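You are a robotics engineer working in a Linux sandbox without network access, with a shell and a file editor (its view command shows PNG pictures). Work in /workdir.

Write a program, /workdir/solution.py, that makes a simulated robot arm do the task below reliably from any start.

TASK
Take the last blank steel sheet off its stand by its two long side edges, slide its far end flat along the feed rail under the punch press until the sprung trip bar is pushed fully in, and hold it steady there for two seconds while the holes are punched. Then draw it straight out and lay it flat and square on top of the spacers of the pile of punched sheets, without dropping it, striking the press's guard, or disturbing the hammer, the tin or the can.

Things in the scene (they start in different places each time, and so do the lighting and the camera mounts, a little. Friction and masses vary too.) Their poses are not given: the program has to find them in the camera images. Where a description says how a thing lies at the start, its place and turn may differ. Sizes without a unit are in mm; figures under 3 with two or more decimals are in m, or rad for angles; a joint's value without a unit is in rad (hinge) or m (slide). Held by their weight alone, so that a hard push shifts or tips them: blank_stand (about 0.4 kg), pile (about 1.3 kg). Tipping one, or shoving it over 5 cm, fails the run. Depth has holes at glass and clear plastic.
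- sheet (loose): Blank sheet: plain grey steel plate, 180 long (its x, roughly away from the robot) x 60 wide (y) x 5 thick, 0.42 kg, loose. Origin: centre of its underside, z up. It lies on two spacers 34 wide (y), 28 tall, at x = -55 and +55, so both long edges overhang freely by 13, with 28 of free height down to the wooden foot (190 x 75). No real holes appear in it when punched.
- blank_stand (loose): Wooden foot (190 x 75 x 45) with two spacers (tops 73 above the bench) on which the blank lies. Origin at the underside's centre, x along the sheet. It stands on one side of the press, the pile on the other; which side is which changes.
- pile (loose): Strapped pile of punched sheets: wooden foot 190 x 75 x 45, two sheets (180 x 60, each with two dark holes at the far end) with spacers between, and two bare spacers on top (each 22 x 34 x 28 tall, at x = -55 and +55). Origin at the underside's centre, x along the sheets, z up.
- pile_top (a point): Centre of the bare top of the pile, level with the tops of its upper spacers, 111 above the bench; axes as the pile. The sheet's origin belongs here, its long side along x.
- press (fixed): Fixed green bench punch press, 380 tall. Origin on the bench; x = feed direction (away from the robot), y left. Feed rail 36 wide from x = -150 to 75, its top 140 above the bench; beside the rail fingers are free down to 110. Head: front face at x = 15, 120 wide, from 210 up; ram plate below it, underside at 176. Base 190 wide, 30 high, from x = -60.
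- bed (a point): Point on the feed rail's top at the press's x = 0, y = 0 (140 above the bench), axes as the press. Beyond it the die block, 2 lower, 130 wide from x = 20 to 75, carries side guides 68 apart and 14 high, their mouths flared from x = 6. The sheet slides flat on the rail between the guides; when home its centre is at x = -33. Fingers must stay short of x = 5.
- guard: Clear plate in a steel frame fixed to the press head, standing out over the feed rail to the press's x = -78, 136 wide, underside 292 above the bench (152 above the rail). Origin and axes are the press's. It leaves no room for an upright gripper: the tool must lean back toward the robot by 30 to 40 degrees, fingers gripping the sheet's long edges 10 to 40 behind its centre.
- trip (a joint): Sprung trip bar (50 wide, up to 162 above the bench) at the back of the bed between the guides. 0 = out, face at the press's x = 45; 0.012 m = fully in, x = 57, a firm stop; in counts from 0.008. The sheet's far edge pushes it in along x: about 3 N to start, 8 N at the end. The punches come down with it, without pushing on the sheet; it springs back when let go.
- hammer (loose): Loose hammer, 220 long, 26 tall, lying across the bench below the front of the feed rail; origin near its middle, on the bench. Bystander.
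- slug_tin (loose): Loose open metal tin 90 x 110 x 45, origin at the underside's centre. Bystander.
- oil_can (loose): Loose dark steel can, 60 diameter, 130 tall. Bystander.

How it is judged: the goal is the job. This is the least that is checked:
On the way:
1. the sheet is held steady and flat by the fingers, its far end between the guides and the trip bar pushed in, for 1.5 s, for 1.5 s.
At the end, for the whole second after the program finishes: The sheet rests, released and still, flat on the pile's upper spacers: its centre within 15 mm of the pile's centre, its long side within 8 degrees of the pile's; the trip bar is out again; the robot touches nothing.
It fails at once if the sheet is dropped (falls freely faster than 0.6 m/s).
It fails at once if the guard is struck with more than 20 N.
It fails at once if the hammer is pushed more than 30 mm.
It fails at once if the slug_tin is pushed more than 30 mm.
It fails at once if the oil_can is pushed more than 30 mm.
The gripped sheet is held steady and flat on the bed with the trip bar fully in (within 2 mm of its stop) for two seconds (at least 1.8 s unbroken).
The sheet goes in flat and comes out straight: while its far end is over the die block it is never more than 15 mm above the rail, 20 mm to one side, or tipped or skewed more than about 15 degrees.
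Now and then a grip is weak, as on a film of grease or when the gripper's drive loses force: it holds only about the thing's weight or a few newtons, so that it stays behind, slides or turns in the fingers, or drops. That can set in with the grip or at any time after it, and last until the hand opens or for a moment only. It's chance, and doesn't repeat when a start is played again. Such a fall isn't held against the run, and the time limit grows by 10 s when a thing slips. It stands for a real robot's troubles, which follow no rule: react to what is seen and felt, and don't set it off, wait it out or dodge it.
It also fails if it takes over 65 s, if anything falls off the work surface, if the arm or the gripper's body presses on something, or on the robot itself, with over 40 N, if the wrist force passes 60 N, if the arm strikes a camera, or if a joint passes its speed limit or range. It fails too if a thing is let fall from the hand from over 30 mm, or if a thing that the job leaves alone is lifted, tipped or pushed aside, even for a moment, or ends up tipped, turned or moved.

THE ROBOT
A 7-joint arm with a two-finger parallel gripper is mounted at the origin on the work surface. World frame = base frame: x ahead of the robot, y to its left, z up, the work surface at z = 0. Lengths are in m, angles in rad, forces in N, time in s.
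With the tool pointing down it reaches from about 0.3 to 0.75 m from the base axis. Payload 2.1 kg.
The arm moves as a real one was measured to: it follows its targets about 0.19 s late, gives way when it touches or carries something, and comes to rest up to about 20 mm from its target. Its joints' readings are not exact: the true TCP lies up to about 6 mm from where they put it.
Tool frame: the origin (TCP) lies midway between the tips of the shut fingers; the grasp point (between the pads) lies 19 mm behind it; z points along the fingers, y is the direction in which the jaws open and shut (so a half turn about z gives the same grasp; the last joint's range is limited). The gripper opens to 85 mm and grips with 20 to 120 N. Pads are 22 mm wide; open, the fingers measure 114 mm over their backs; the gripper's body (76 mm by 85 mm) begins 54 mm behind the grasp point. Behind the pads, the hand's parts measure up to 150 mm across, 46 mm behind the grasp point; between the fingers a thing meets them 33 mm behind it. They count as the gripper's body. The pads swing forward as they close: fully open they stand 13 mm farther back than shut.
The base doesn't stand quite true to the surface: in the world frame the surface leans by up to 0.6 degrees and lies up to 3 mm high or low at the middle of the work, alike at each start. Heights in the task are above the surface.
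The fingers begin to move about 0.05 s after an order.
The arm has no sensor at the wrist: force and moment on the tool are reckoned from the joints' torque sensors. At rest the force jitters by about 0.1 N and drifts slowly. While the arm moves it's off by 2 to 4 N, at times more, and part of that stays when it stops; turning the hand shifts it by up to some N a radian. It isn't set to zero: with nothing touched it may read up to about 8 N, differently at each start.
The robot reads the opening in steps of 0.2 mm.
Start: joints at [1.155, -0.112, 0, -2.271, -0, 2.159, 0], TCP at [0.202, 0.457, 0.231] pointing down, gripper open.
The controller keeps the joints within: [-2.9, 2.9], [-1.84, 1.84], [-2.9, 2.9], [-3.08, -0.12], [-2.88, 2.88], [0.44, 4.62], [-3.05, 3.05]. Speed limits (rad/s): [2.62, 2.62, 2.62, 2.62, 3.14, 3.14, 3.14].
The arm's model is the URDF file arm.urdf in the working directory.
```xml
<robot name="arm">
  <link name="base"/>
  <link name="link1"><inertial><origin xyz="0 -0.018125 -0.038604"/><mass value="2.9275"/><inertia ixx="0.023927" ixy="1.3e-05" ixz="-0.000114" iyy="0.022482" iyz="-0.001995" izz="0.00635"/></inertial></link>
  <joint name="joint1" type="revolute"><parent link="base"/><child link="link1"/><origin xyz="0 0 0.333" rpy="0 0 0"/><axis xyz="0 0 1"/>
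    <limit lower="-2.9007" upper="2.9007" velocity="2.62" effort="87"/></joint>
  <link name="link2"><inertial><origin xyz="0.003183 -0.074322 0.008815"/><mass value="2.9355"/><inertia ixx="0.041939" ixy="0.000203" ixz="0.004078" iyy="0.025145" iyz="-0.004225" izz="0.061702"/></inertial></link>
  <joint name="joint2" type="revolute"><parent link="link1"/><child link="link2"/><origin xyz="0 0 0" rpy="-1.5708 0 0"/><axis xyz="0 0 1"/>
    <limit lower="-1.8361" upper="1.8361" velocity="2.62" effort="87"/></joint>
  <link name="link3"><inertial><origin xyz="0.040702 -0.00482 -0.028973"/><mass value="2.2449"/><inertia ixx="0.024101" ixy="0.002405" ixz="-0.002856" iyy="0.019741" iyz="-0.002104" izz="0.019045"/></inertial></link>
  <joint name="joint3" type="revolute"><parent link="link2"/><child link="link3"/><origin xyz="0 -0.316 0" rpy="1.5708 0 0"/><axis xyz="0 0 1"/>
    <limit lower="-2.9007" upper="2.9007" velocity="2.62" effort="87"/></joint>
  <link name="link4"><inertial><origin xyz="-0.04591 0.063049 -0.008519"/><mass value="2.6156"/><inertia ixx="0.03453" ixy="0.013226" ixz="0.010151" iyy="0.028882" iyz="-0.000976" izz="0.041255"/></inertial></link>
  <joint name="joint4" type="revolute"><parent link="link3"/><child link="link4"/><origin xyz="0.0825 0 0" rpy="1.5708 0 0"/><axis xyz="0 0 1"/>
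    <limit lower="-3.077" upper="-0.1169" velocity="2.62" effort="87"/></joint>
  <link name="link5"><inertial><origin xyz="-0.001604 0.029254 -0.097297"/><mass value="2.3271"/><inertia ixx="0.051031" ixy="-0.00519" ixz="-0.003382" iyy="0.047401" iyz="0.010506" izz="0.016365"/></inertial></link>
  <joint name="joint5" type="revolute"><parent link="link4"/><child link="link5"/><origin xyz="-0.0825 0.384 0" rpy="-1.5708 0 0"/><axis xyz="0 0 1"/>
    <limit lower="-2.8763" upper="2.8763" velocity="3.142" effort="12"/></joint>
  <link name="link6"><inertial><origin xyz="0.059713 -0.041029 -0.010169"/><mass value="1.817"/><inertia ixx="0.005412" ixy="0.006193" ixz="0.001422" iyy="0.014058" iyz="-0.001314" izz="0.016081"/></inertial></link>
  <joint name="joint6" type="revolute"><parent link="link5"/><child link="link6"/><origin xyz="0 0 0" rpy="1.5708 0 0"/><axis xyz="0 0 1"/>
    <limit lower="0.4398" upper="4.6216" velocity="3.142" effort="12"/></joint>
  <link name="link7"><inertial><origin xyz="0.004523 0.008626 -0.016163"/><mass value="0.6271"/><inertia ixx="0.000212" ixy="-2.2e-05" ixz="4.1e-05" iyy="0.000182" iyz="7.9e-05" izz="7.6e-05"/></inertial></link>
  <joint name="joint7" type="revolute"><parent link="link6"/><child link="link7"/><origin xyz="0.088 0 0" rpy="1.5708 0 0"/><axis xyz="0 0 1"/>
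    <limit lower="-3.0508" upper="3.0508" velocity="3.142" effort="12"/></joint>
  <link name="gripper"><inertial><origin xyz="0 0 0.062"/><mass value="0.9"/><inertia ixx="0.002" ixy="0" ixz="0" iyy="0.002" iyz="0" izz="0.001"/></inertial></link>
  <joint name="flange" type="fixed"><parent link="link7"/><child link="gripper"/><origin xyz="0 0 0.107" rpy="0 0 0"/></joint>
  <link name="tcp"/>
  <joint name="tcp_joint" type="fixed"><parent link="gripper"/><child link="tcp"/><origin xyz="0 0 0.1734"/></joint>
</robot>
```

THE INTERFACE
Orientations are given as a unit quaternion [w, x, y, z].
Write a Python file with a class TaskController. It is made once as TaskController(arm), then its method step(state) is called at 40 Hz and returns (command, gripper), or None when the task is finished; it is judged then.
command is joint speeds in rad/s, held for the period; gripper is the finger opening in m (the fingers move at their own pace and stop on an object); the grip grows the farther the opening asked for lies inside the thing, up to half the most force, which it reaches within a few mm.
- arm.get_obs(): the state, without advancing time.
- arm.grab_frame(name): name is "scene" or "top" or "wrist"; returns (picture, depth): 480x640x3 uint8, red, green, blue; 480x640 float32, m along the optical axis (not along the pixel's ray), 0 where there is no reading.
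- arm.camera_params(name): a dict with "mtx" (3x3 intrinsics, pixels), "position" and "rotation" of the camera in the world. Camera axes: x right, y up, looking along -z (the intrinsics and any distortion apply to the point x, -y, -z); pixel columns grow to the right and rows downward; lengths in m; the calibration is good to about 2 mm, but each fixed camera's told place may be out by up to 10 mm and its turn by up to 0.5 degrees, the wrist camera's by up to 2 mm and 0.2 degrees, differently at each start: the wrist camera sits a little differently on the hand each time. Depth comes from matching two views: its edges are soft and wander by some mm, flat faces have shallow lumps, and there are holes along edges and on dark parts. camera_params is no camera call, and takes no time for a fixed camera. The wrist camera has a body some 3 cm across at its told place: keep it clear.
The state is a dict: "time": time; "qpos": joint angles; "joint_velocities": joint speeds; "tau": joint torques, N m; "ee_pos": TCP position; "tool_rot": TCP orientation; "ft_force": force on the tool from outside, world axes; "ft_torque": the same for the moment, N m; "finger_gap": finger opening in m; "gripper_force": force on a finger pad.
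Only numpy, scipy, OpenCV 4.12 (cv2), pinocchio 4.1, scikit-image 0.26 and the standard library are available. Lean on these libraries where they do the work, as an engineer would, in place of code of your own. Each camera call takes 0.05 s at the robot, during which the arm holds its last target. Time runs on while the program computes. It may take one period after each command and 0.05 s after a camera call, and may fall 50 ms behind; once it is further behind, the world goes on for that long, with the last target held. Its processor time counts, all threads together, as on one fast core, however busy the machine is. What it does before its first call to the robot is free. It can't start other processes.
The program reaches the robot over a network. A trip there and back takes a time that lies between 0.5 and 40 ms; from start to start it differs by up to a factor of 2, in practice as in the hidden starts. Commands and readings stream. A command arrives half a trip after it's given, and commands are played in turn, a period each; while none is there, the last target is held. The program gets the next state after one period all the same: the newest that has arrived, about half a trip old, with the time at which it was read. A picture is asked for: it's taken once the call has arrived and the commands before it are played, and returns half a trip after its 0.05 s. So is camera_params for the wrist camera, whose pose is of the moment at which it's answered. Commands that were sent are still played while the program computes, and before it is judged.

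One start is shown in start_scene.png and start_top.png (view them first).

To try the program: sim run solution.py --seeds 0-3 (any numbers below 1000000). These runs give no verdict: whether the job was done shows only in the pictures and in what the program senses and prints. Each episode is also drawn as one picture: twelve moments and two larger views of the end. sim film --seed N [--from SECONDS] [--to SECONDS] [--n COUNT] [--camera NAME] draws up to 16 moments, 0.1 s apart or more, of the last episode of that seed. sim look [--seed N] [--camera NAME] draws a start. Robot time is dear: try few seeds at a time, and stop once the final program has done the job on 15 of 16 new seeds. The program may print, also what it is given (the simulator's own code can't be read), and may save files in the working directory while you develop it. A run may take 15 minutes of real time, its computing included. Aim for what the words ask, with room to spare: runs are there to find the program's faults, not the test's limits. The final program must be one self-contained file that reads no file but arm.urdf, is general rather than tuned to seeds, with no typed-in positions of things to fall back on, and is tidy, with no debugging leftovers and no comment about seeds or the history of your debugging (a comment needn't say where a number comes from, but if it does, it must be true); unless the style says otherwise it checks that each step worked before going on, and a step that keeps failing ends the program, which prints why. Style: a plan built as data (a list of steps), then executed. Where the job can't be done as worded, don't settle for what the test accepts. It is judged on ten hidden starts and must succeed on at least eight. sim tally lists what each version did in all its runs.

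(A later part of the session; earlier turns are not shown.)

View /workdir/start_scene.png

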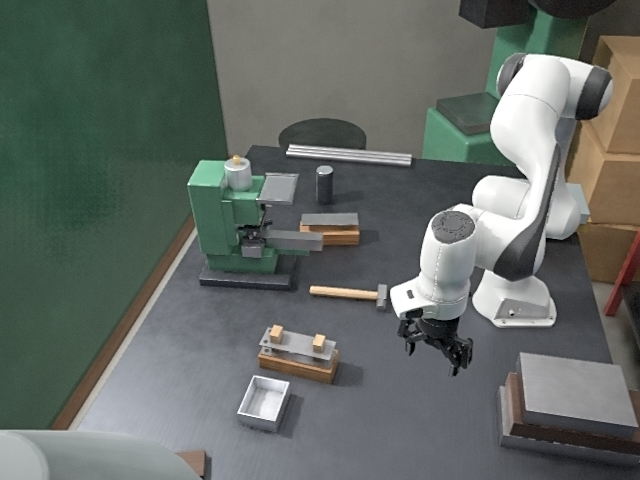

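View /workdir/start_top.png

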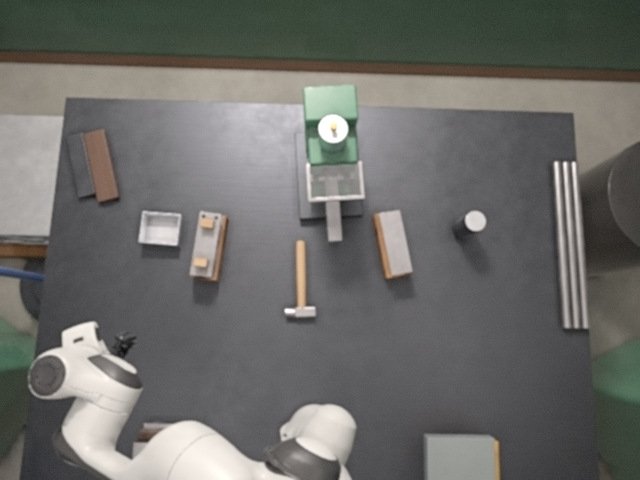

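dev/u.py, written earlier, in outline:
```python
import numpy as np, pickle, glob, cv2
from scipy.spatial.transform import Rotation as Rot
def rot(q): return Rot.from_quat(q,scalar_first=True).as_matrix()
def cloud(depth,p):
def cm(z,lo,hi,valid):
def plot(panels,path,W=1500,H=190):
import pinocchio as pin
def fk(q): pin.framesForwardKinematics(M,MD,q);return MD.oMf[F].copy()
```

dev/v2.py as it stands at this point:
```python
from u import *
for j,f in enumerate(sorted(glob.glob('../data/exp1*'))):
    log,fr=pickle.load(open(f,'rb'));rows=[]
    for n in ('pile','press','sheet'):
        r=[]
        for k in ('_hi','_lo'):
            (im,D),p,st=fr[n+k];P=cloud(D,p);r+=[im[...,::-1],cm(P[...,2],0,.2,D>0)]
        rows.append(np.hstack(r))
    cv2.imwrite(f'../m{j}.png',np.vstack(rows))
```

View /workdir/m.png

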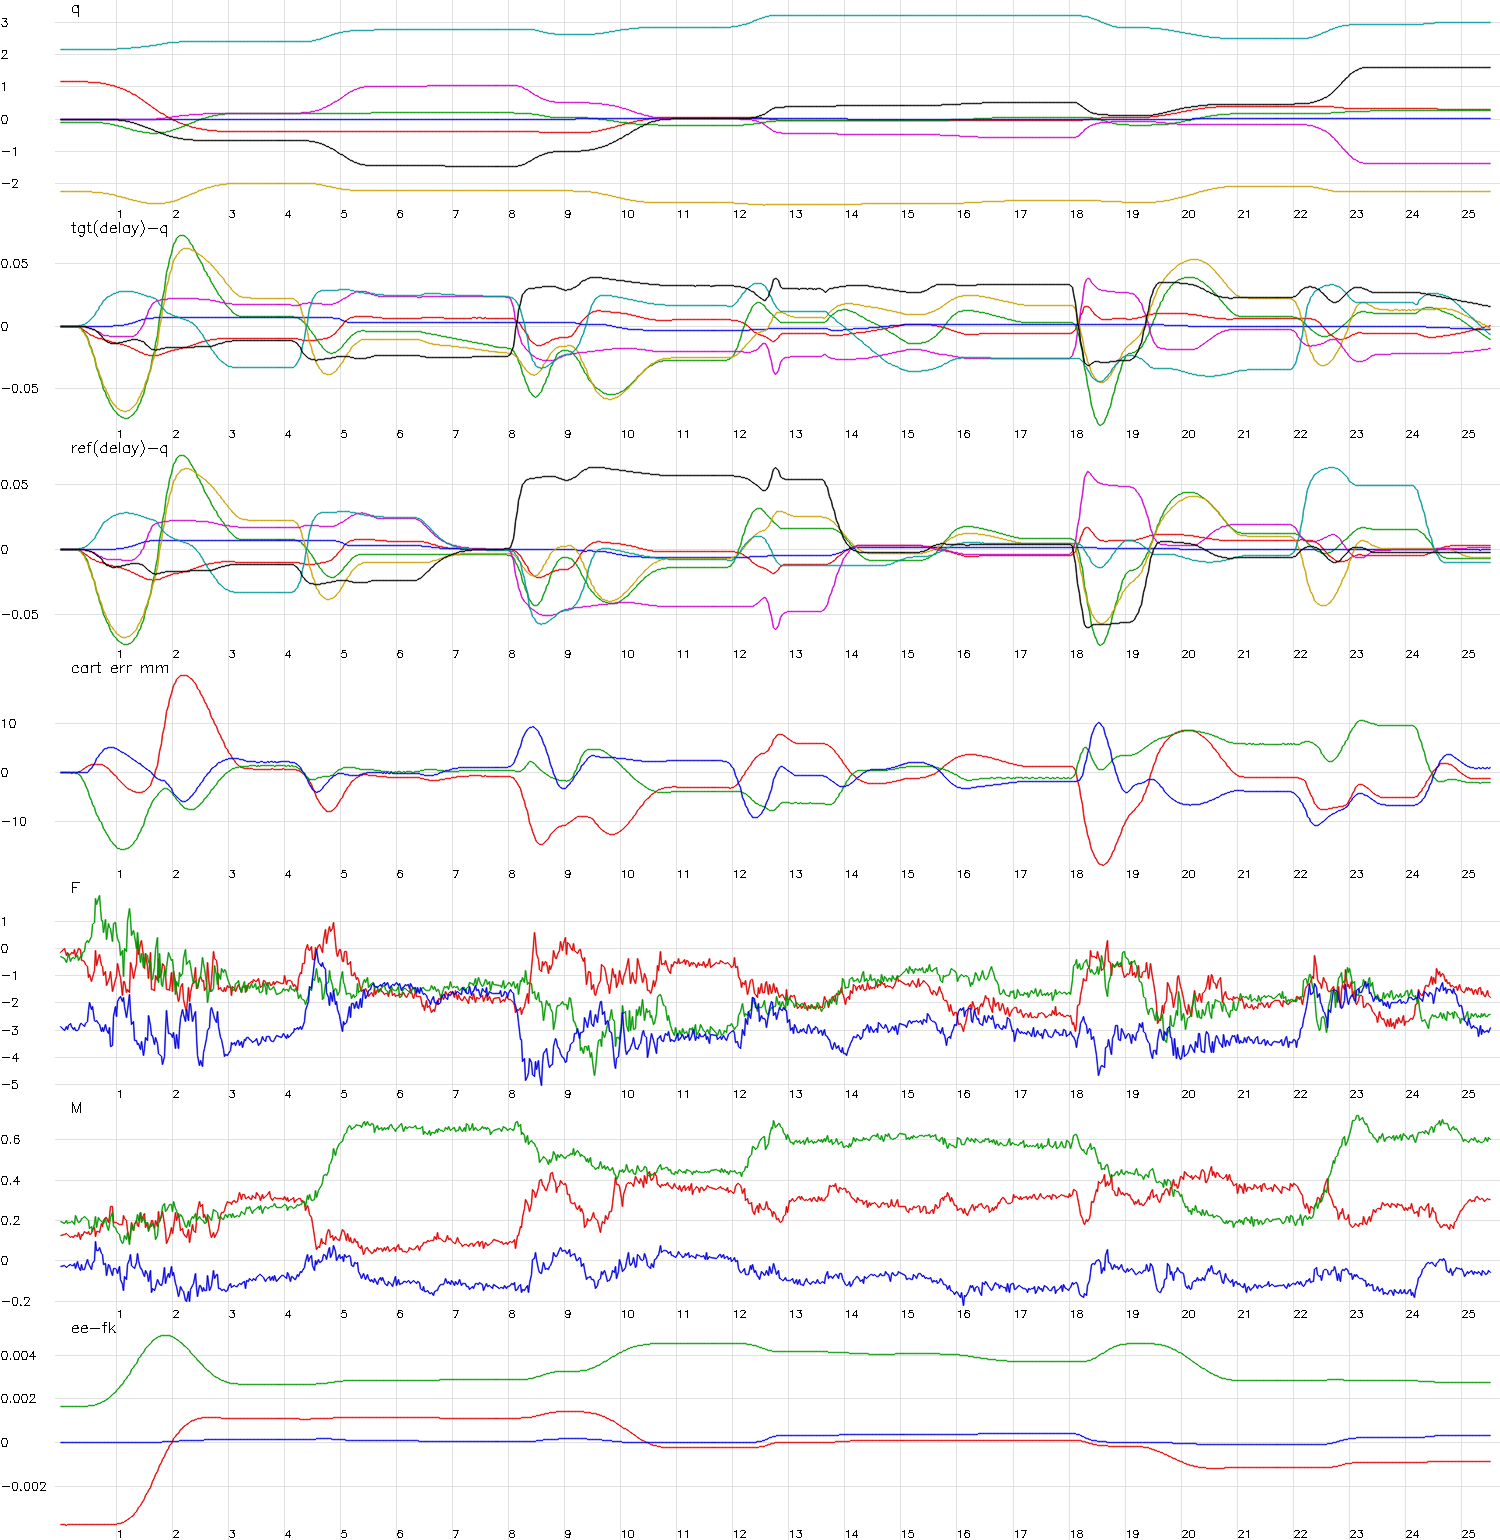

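```bash
cd /workdir/dev; cat > id.py <<'E'
from u import *
from scipy.signal import savgol_filter
from scipy.optimize import least_squares
np.set_printoptions(precision=3,suppress=True,linewidth=150)
for f in sorted(glob.glob('../data/exp1*')):
  log,fr=pickle.load(open(f,'rb'))
  g=lambda k:np.array([l[k] for l in log]);t=g('time');q=g('qpos');tg=g('tgt');v=g('joint_velocities')
  tg=tg+0; a=savgol_filter(v,5,2,deriv=1,delta=.025,axis=0)
  J=np.array([jac(x) for x in q]);Ma=np.array([pin.rnea(M,MD,x,y,z)-pin.rnea(M,MD,x,0*y,0*z) for x,y,z in zip(q,v,a)])
  mv=abs(v)>.02
  print(np.unique(np.diff(t).round(3),return_counts=True))
  def res(p,full=False):
    e=np.array([np.interp(t-p[0],t,tg[:,i]) for i in range(7)]).T-q
    Kq,Dq,fr_,b=p[1:8],p[8:15],p[15:22],p[26:33];Kx=np.repeat([400,p[23]],3);Dx=np.repeat(p[24:26],3)
    tau=Kq*e-Dq*v+np.einsum('nij,ni->nj',J,Kx*np.einsum('nij,nj->ni',J,e)-Dx*np.einsum('nij,nj->ni',J,v))-Ma*p[22]-b
    if full: return tau
    return np.r_[((tau-fr_*np.sign(v))*mv).ravel(),.03*(p[1:8]-p0[1:8])]
  p0=np.r_[.04,40,30,50,25,35,25,10,4,6,5,5,3,2,1,[.5]*7,1,15,37,2,[0]*7]
  r=least_squares(res,p0,loss='soft_l1',f_scale=.1);p=r.x
  print('delay',p[0],'Kq',p[1:8],'Dq',p[8:15],'fr',p[15:22],'Ms,Kr,Dx',p[22:26],'b',p[26:],'rms',res(p)[:-7].reshape(-1,7).std(0),sep='\n')
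tau=res(p,True)
plot([(f'j{i+1}',t,np.c_[tau[:,i],np.clip(v[:,i]*5,-1,1)]) for i in range(7)],'../m.png')
E
python3 id.py
```

View /workdir/m.png

```text
(array([0.025, 0.117, 0.158]), array([997,   5,   1]))
delay
0.2170161707874354
Kq
[-46.319  23.983  46.803  23.54    2.981  24.178  -4.956]
Dq
[-2.44   4.189 17.214 -1.565  0.036 -0.126  0.094]
fr
[-0.037  0.186 -1.566  1.413  0.032  0.628 -0.178]
Ms,Kr,Dx
[ 0.499 -7.073 12.839 -0.333]
b
[-0.032 -0.594  0.791  0.213  0.003 -0.215  0.009]
rms
[0.97  0.397 0.088 0.511 0.167 0.178 0.047]
(array([0.025, 0.083, 0.1  ]), array([997,   1,   5]))
delay
0.11564322096796706
Kq
[47.764 41.99  50.    12.41  25.663 68.543  4.034]
Dq
[   2.748    6.717 -310.849    3.25     1.91     5.563    0.275]
fr
[  0.639   0.931 269.617   0.681   0.603   1.631   0.085]
Ms,Kr,Dx
[ 1.185 -6.899 39.1   -0.264]
b
[   0.021   -0.978 -262.821    0.215    0.051   -0.343   -0.033]
rms
[0.14  0.178 0.    0.165 0.078 0.202 0.043]
```

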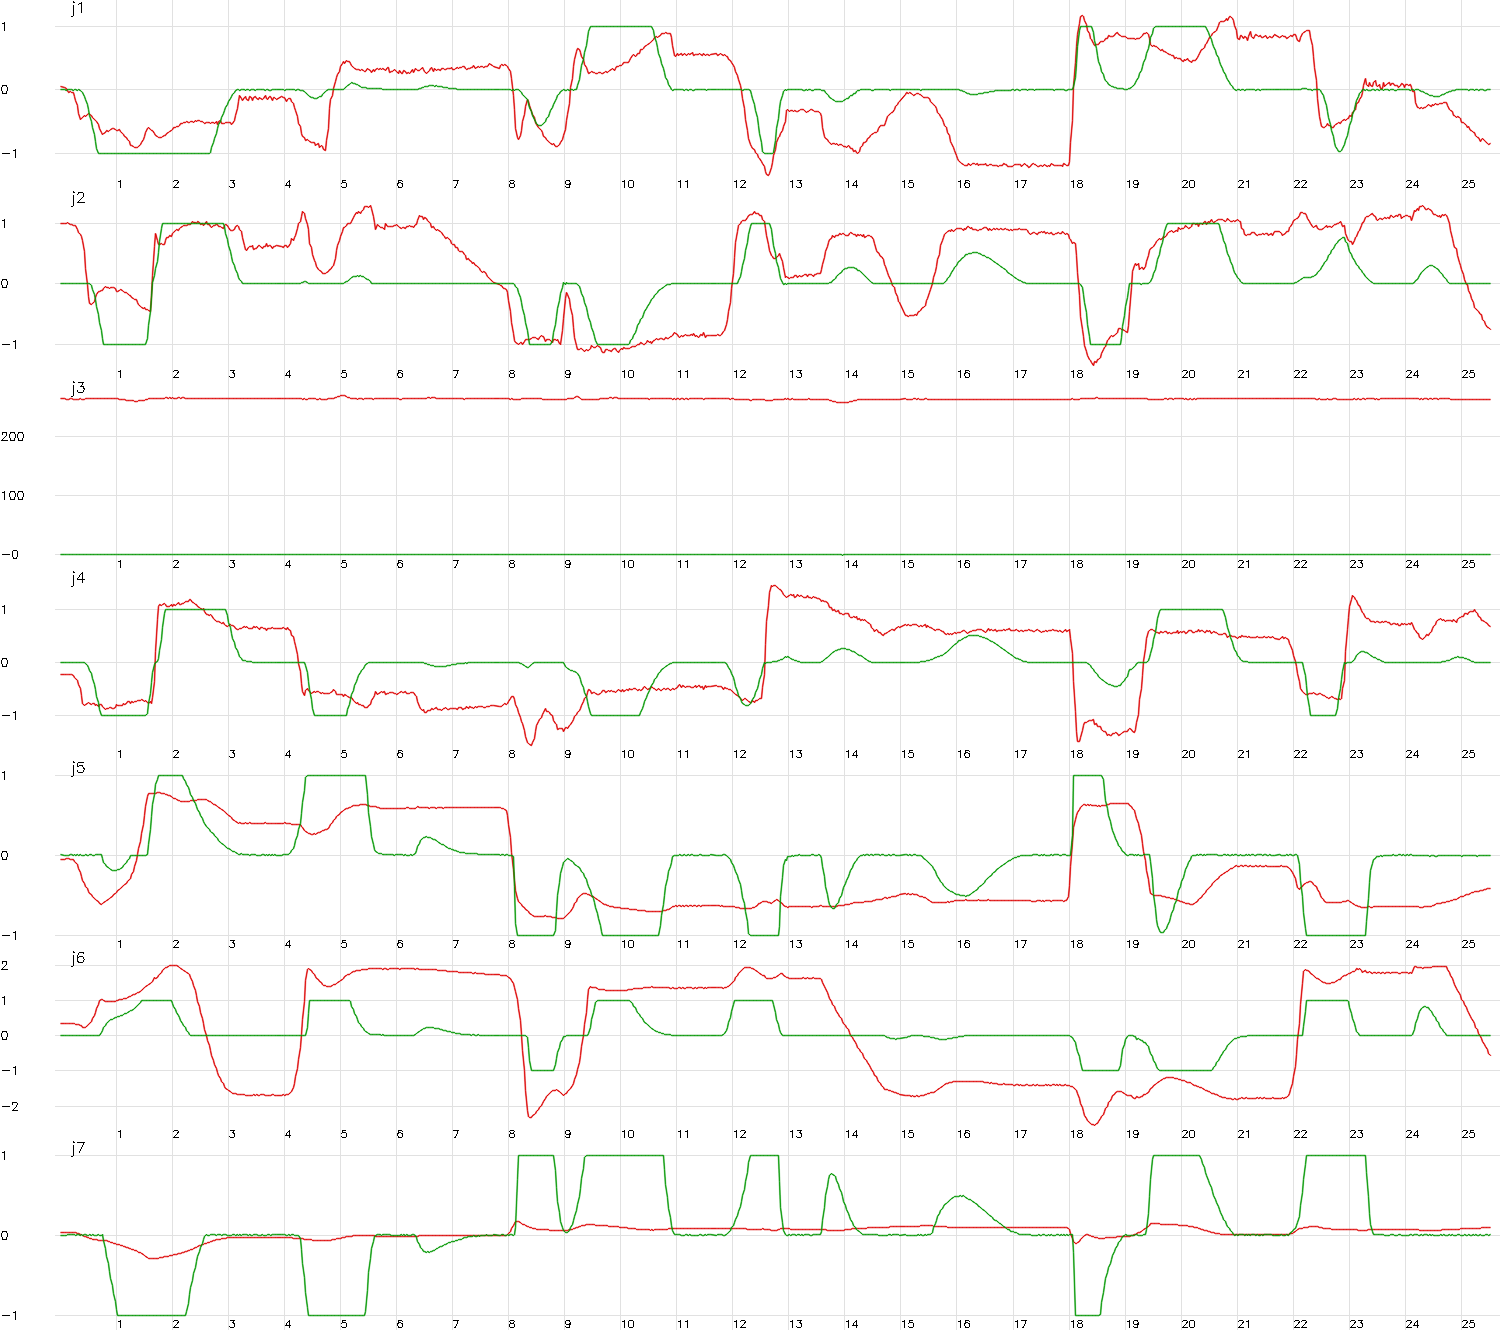

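```bash
cd /workdir/dev; cat > id.py <<'E'
from u import *
from scipy.signal import savgol_filter,lfilter
from scipy.optimize import least_squares
np.set_printoptions(precision=3,suppress=True,linewidth=150)
for f in sorted(glob.glob('../data/exp1*')):
  log,fr=pickle.load(open(f,'rb'))
  g=lambda k:np.array([l[k] for l in log]);t=g('time');q=g('qpos');tg=g('tgt');v=g('joint_velocities')
  if '2721' in f: n=400;t,q,tg,v=t[:n],q[:n],tg[:n],v[:n]
  a=savgol_filter(v,5,2,deriv=1,delta=.025,axis=0)
  J=np.array([jac(x) for x in q]);Ma=np.array([pin.rnea(M,MD,x,y,z)-pin.rnea(M,MD,x,0*y,0*z) for x,y,z in zip(q,v,a)])
  mv=abs(v)>.02
  def res(p,full=False):
    e=np.array([np.interp(t-p[0],t,tg[:,i]) for i in range(7)]).T-q
    Kq,Dq,fr_,b=p[1:8],p[8:15],p[15:22],p[26:33];Kx=np.repeat([400,p[23]],3);Dx=np.repeat(p[24:26],3)
    tau=Kq*e-Dq*v+np.einsum('nij,ni->nj',J,Kx*np.einsum('nij,nj->ni',J,e)-Dx*np.einsum('nij,nj->ni',J,v))-Ma*p[22]-b
    if full: return tau
    return np.r_[((tau-fr_*np.sign(v))*mv).ravel(),10*(p[1:8]-p0[1:8]),10*(p[23]-15),.1*(p-p0)]
  p0=np.r_[.04,40,30,50,25,35,25,10,4,6,5,5,3,2,1,[.5]*7,1,15,37,2,[0]*7]
  r=least_squares(res,p0,loss='linear');p=r.x
  print('delay',p[0],'Kq',p[1:8],'Dq',p[8:15],'fr',p[15:22],'Ms,Kr,Dx',p[22:26],'b',p[26:],'rms',res(p)[:q.size].reshape(-1,7).std(0),sep='\n')
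tau=res(p,True)
plot([(f'j{i+1}',t,np.c_[tau[:,i],np.clip(v[:,i]*5,-1,1)]) for i in range(7)],'../m.png')
log,fr=pickle.load(open('../data/exp1_0.2721.pkl','rb'));g=lambda k:np.array([l[k] for l in log]);t=g('time')
plot([('q',t,g('qpos')),('tg',t,g('tgt')),('d',t,g('tgt')-g('qpos'))],'../m2.png',H=300)
E
python3 id.py
```

View /workdir/m.png

View /workdir/m2.png

```text
delay
0.11775464380173173
Kq
[40.001 30.    50.    24.999 35.    25.001 10.   ]
Dq
[2.476 6.132 4.475 2.9   2.628 1.02  0.78 ]
fr
[0.599 0.573 0.496 1.455 0.769 1.232 0.431]
Ms,Kr,Dx
[ 1.224 14.996 40.075  2.002]
b
[-0.116 -0.824 -0.004  0.629  0.122 -0.408  0.   ]
rms
[0.123 0.126 0.045 0.14  0.075 0.155 0.051]
delay
0.11596895989420786
Kq
[40.    30.003 50.    25.    35.001 25.006 10.   ]
Dq
[1.705 4.903 4.998 4.797 2.446 1.239 0.709]
fr
[0.596 0.813 0.389 0.881 0.695 0.914 0.496]
Ms,Kr,Dx
[ 1.188 14.979 38.179  2.353]
b
[-0.056 -0.792 -0.111  0.187  0.087 -0.201 -0.013]
rms
[0.191 0.183 0.    0.253 0.084 0.21  0.085]
```

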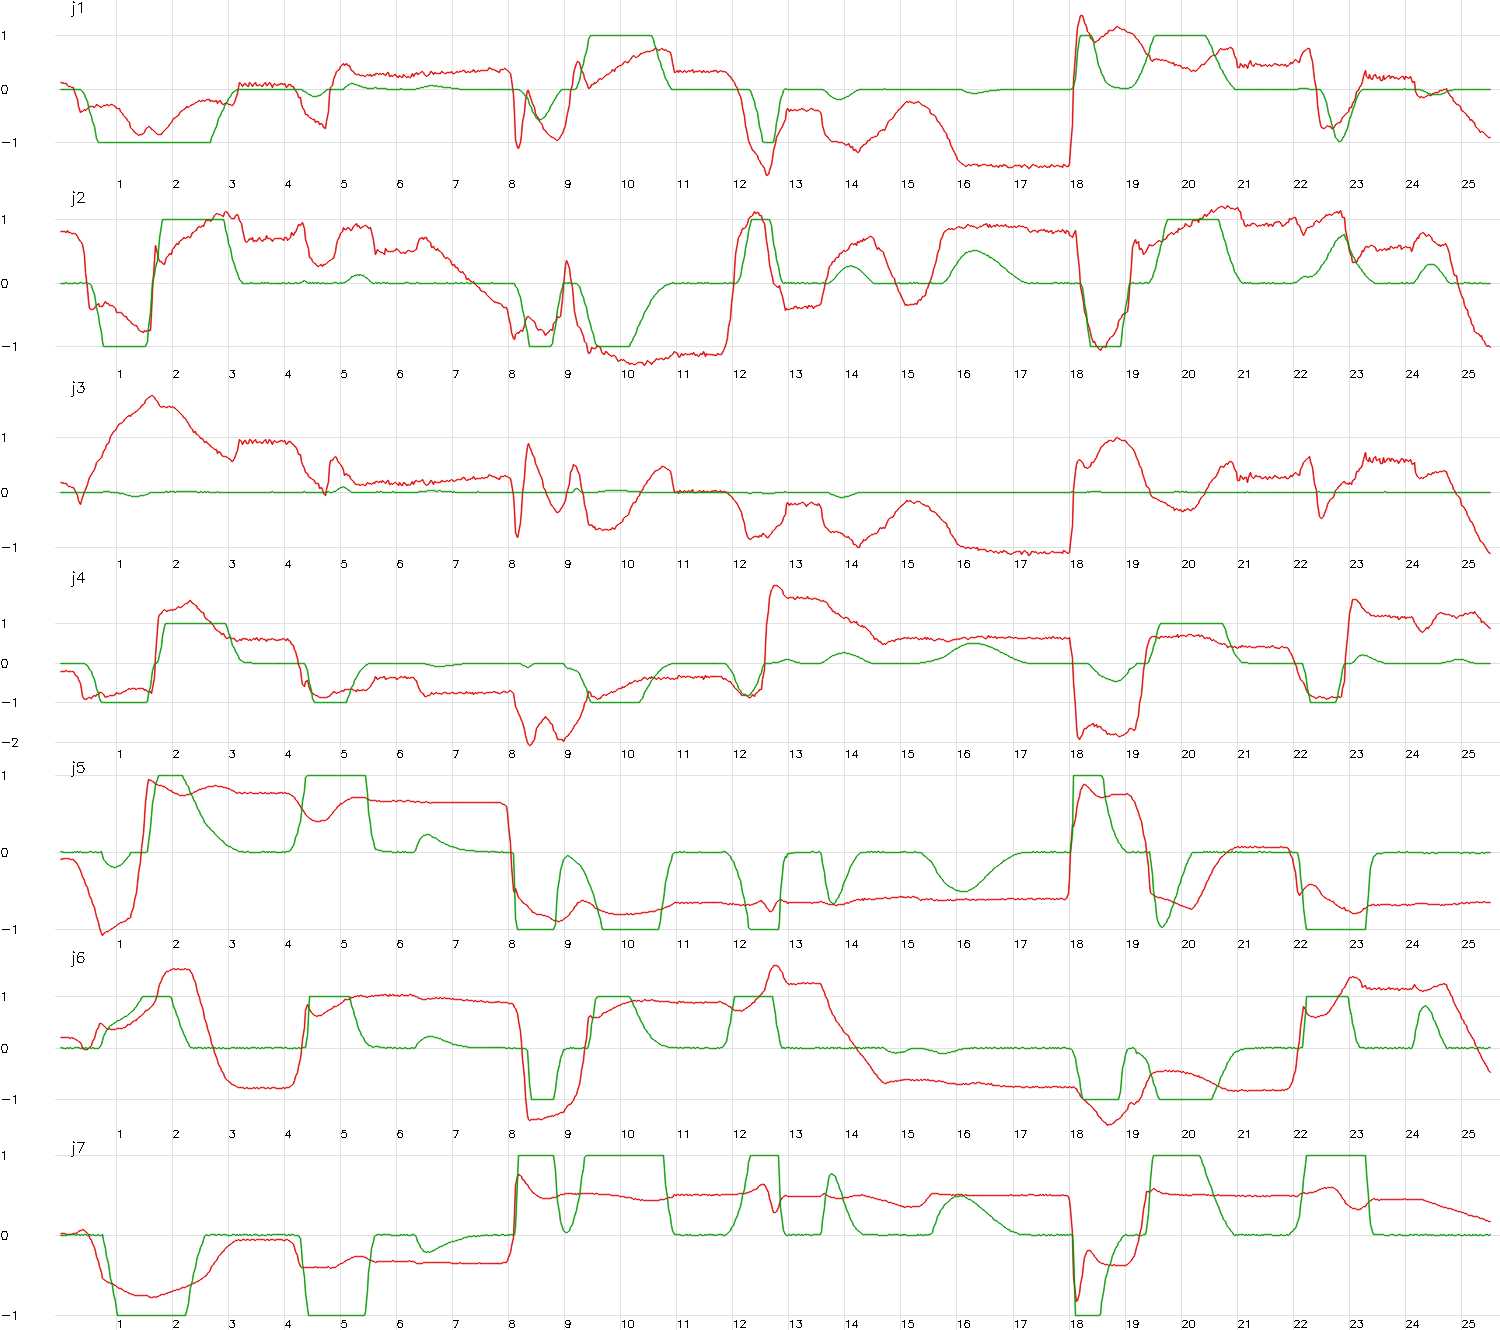

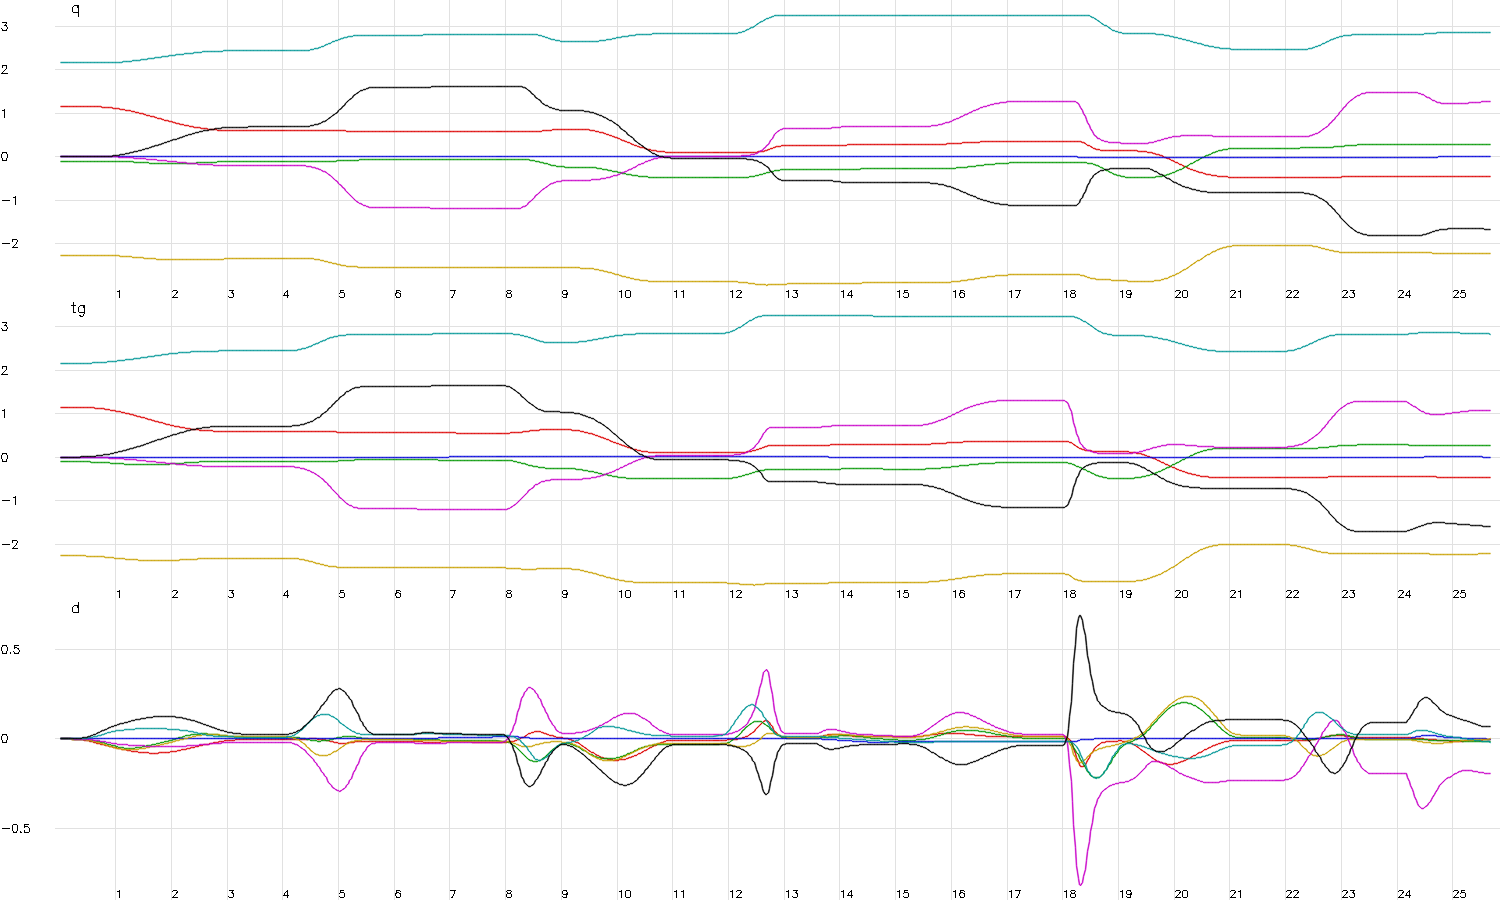

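```bash
cd /workdir/dev; cat > ik2.py <<'E'
from u import *
import sys
np.set_printoptions(precision=2,suppress=True,linewidth=170)
lo,hi=M.lowerPositionLimit,M.upperPositionLimit
def T(c,yaw,x,z,lean):
    return pin.SE3(Rot.from_euler('ZYX',[yaw,-np.radians(lean),np.pi]).as_matrix(),np.r_[c+x*np.array([np.cos(yaw),np.sin(yaw)]),z])
def path(q,B,w,pull,q0):
    A=fk(q);dw=pin.log3(B.rotation@A.rotation.T);dp=B.translation-A.translation
    L=np.linalg.norm(dp)+.2*np.linalg.norm(dw);n=int(L/.01)+2;Q=[q]
    for u in np.linspace(0,1,n+1)[1:]:
        p=A.translation+u*dp;R=pin.exp3(u*dw)@A.rotation
        for it in range(4):
            J=jac(q);X=fk(q);e=np.r_[p-X.translation,pin.log3(R@X.rotation.T)]
            Ji=(w[:,None]*J.T)@np.linalg.inv((J*w)@J.T+1e-6*np.eye(6))
            z=np.zeros(7)
            if it==0: z=pull*L/n*(q0-q)*PW
            q=q+z+Ji@(e-J@z)
        Q.append(q)
    return np.array(Q),L
def trial(rng,w,pull,q0):
    s=rng.choice([-1,1]);pc=np.array([rng.uniform(.56,.68),rng.uniform(-.07,.07)]);py=rng.uniform(-.2,.2)
    ob=[(np.array([rng.uniform(.48,.64),sg*rng.uniform(.22,.33)]),rng.uniform(-.25,.25)) for sg in (s,-s)]
    (sc,sy),(lc,ly)=ob
    W=[T(lc,ly,-.04,.21,20),T(pc,py,-.12,.20,30),T(sc,sy,-.04,.19,25),T(sc,sy,-.03,.11,35),T(sc,sy,-.01,.065,35),T(sc,sy,-.01,.17,35),T(pc,py,-.11,.17,35),T(pc,py,-.105,.13,35),T(pc,py,-.043,.13,35),T(pc,py,-.105,.13,35),T(pc,py,-.11,.17,35),T(lc,ly,-.01,.17,35),T(lc,ly,-.01,.10,35)]
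    q=np.array([1.155,-.112,0,-2.271,0,2.159,0]);out=[];al=[]
    for B in W:
        Q,L=path(q,B,w,pull,q0);q=Q[-1];al.append(Q)
        out.append((abs(np.diff(Q,axis=0)).max()*(len(Q)-1),np.linalg.svd(jac(q)*np.array([1,1,1,.3,.3,.3])[:,None])[1][-1]))
    al=np.vstack(al)
    return np.array(out),al.min(0),al.max(0)
q0=np.array([0,0,0,-2.3,0,2.6,0])
for w,pull,PW in [(np.ones(7),0,1),(np.ones(7),3,np.array([0,0,1,1,1,0,1])),(np.ones(7),3,np.array([0,0,1,1,0,0,0])),(np.array([1,1,1,1,.3,1,.3]),1,np.array([0,0,1,1,1,0,1])),(np.array([1,1,1,1,3,3,3]),1,np.array([0,0,1,1,1,0,1]))]:
    rng=np.random.default_rng(0);R=[trial(rng,w,pull,q0) for _ in range(100)]
    o=np.array([r[0] for r in R]);print(w,pull,PW);print(' travel med',np.median(o[...,0],0));print(' travel max',o[...,0].max(0));print(' smin*10',10*o[...,1].min(0));print(' q',np.min([r[1] for r in R],0),np.max([r[2] for r in R],0))
E
python3 ik2.py
```

```text
[1. 1. 1. 1. 1. 1. 1.] 0 1
 travel med [2.68 1.17 1.25 0.77 0.23 0.54 3.18 0.92 0.59 0.6  0.89 2.35 0.33]
 travel max [29.37 10.44  6.22  2.24  0.62  1.34 20.02  5.03  2.52  5.44  3.65 31.51  1.18]
 smin*10 [0.1  0.41 0.41 0.22 0.23 0.28 0.04 0.08 0.1  0.07 0.04 0.34 0.16]
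 q [-3.08 -0.95 -2.9  -2.97 -3.02  2.16 -2.07] [ 2.81  1.15  2.85 -1.56  2.75  4.14  3.05]
[1. 1. 1. 1. 1. 1. 1.] 3 [0 0 1 1 1 0 1]
 travel med [2.16 1.   1.5  1.08 0.2  0.6  2.84 0.78 0.53 0.53 0.79 2.89 0.33]
 travel max [ 5.2   2.61  7.85  3.08  0.65  2.26 22.29  3.44  6.18  2.17  4.94 39.92  1.09]
 smin*10 [0.52 0.38 0.37 0.19 0.1  0.29 0.07 0.11 0.09 0.09 0.07 0.34 0.46]
 q [-2.89 -0.87 -2.65 -2.98 -2.52  2.16 -2.41] [ 2.74  0.71  2.81 -1.91  2.51  3.96  2.39]
[1. 1. 1. 1. 1. 1. 1.] 3 [0 0 1 1 0 0 0]
 travel med [2.23 0.94 1.59 0.98 0.2  0.6  2.93 0.87 0.52 0.52 0.9  2.83 0.34]
 travel max [ 4.99  2.83 10.28  3.44  0.52  2.09 30.55  6.52  3.75  2.03  6.28 29.56  1.35]
 smin*10 [0.64 0.38 0.29 0.27 0.22 0.19 0.06 0.1  0.11 0.1  0.06 0.34 0.17]
 q [-2.89 -0.94 -2.69 -2.99 -3.04  2.16 -2.4 ] [ 2.86  0.79  2.79 -1.68  2.47  4.04  3.07]
[1.  1.  1.  1.  0.3 1.  0.3] 1 [0 0 1 1 1 0 1]
 travel med [3.1  1.26 1.73 0.62 0.27 0.53 3.25 0.75 0.69 0.71 0.76 2.84 0.33]
 travel max [19.19  6.25  7.69  4.42  0.66  1.53 38.18  6.82  4.    3.88  5.25 39.25  1.16]
 smin*10 [0.3  0.39 0.39 0.21 0.18 0.34 0.07 0.05 0.11 0.08 0.05 0.34 0.26]
 q [-2.97 -1.09 -2.93 -2.99 -2.41  2.16 -1.15] [ 3.04  0.72  2.99 -1.92  0.96  3.56  2.25]
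[1 1 1 1 3 3 3] 1 [0 0 1 1 1 0 1]
 travel med [2.78 1.08 1.46 1.08 0.19 0.61 3.37 0.89 0.49 0.49 0.88 3.26 0.33]
 travel max [ 5.29  2.71  2.96  3.98  0.43  3.27 31.86  4.92  3.62  3.    4.85 39.83  1.96]
 smin*10 [0.61 0.39 0.45 0.26 0.19 0.19 0.06 0.1  0.09 0.1  0.03 0.19 0.18]
 q [-2.91 -0.89 -2.57 -2.96 -2.88  2.16 -2.12] [ 2.73  0.72  2.79 -1.69  2.06  4.06  2.76]
```

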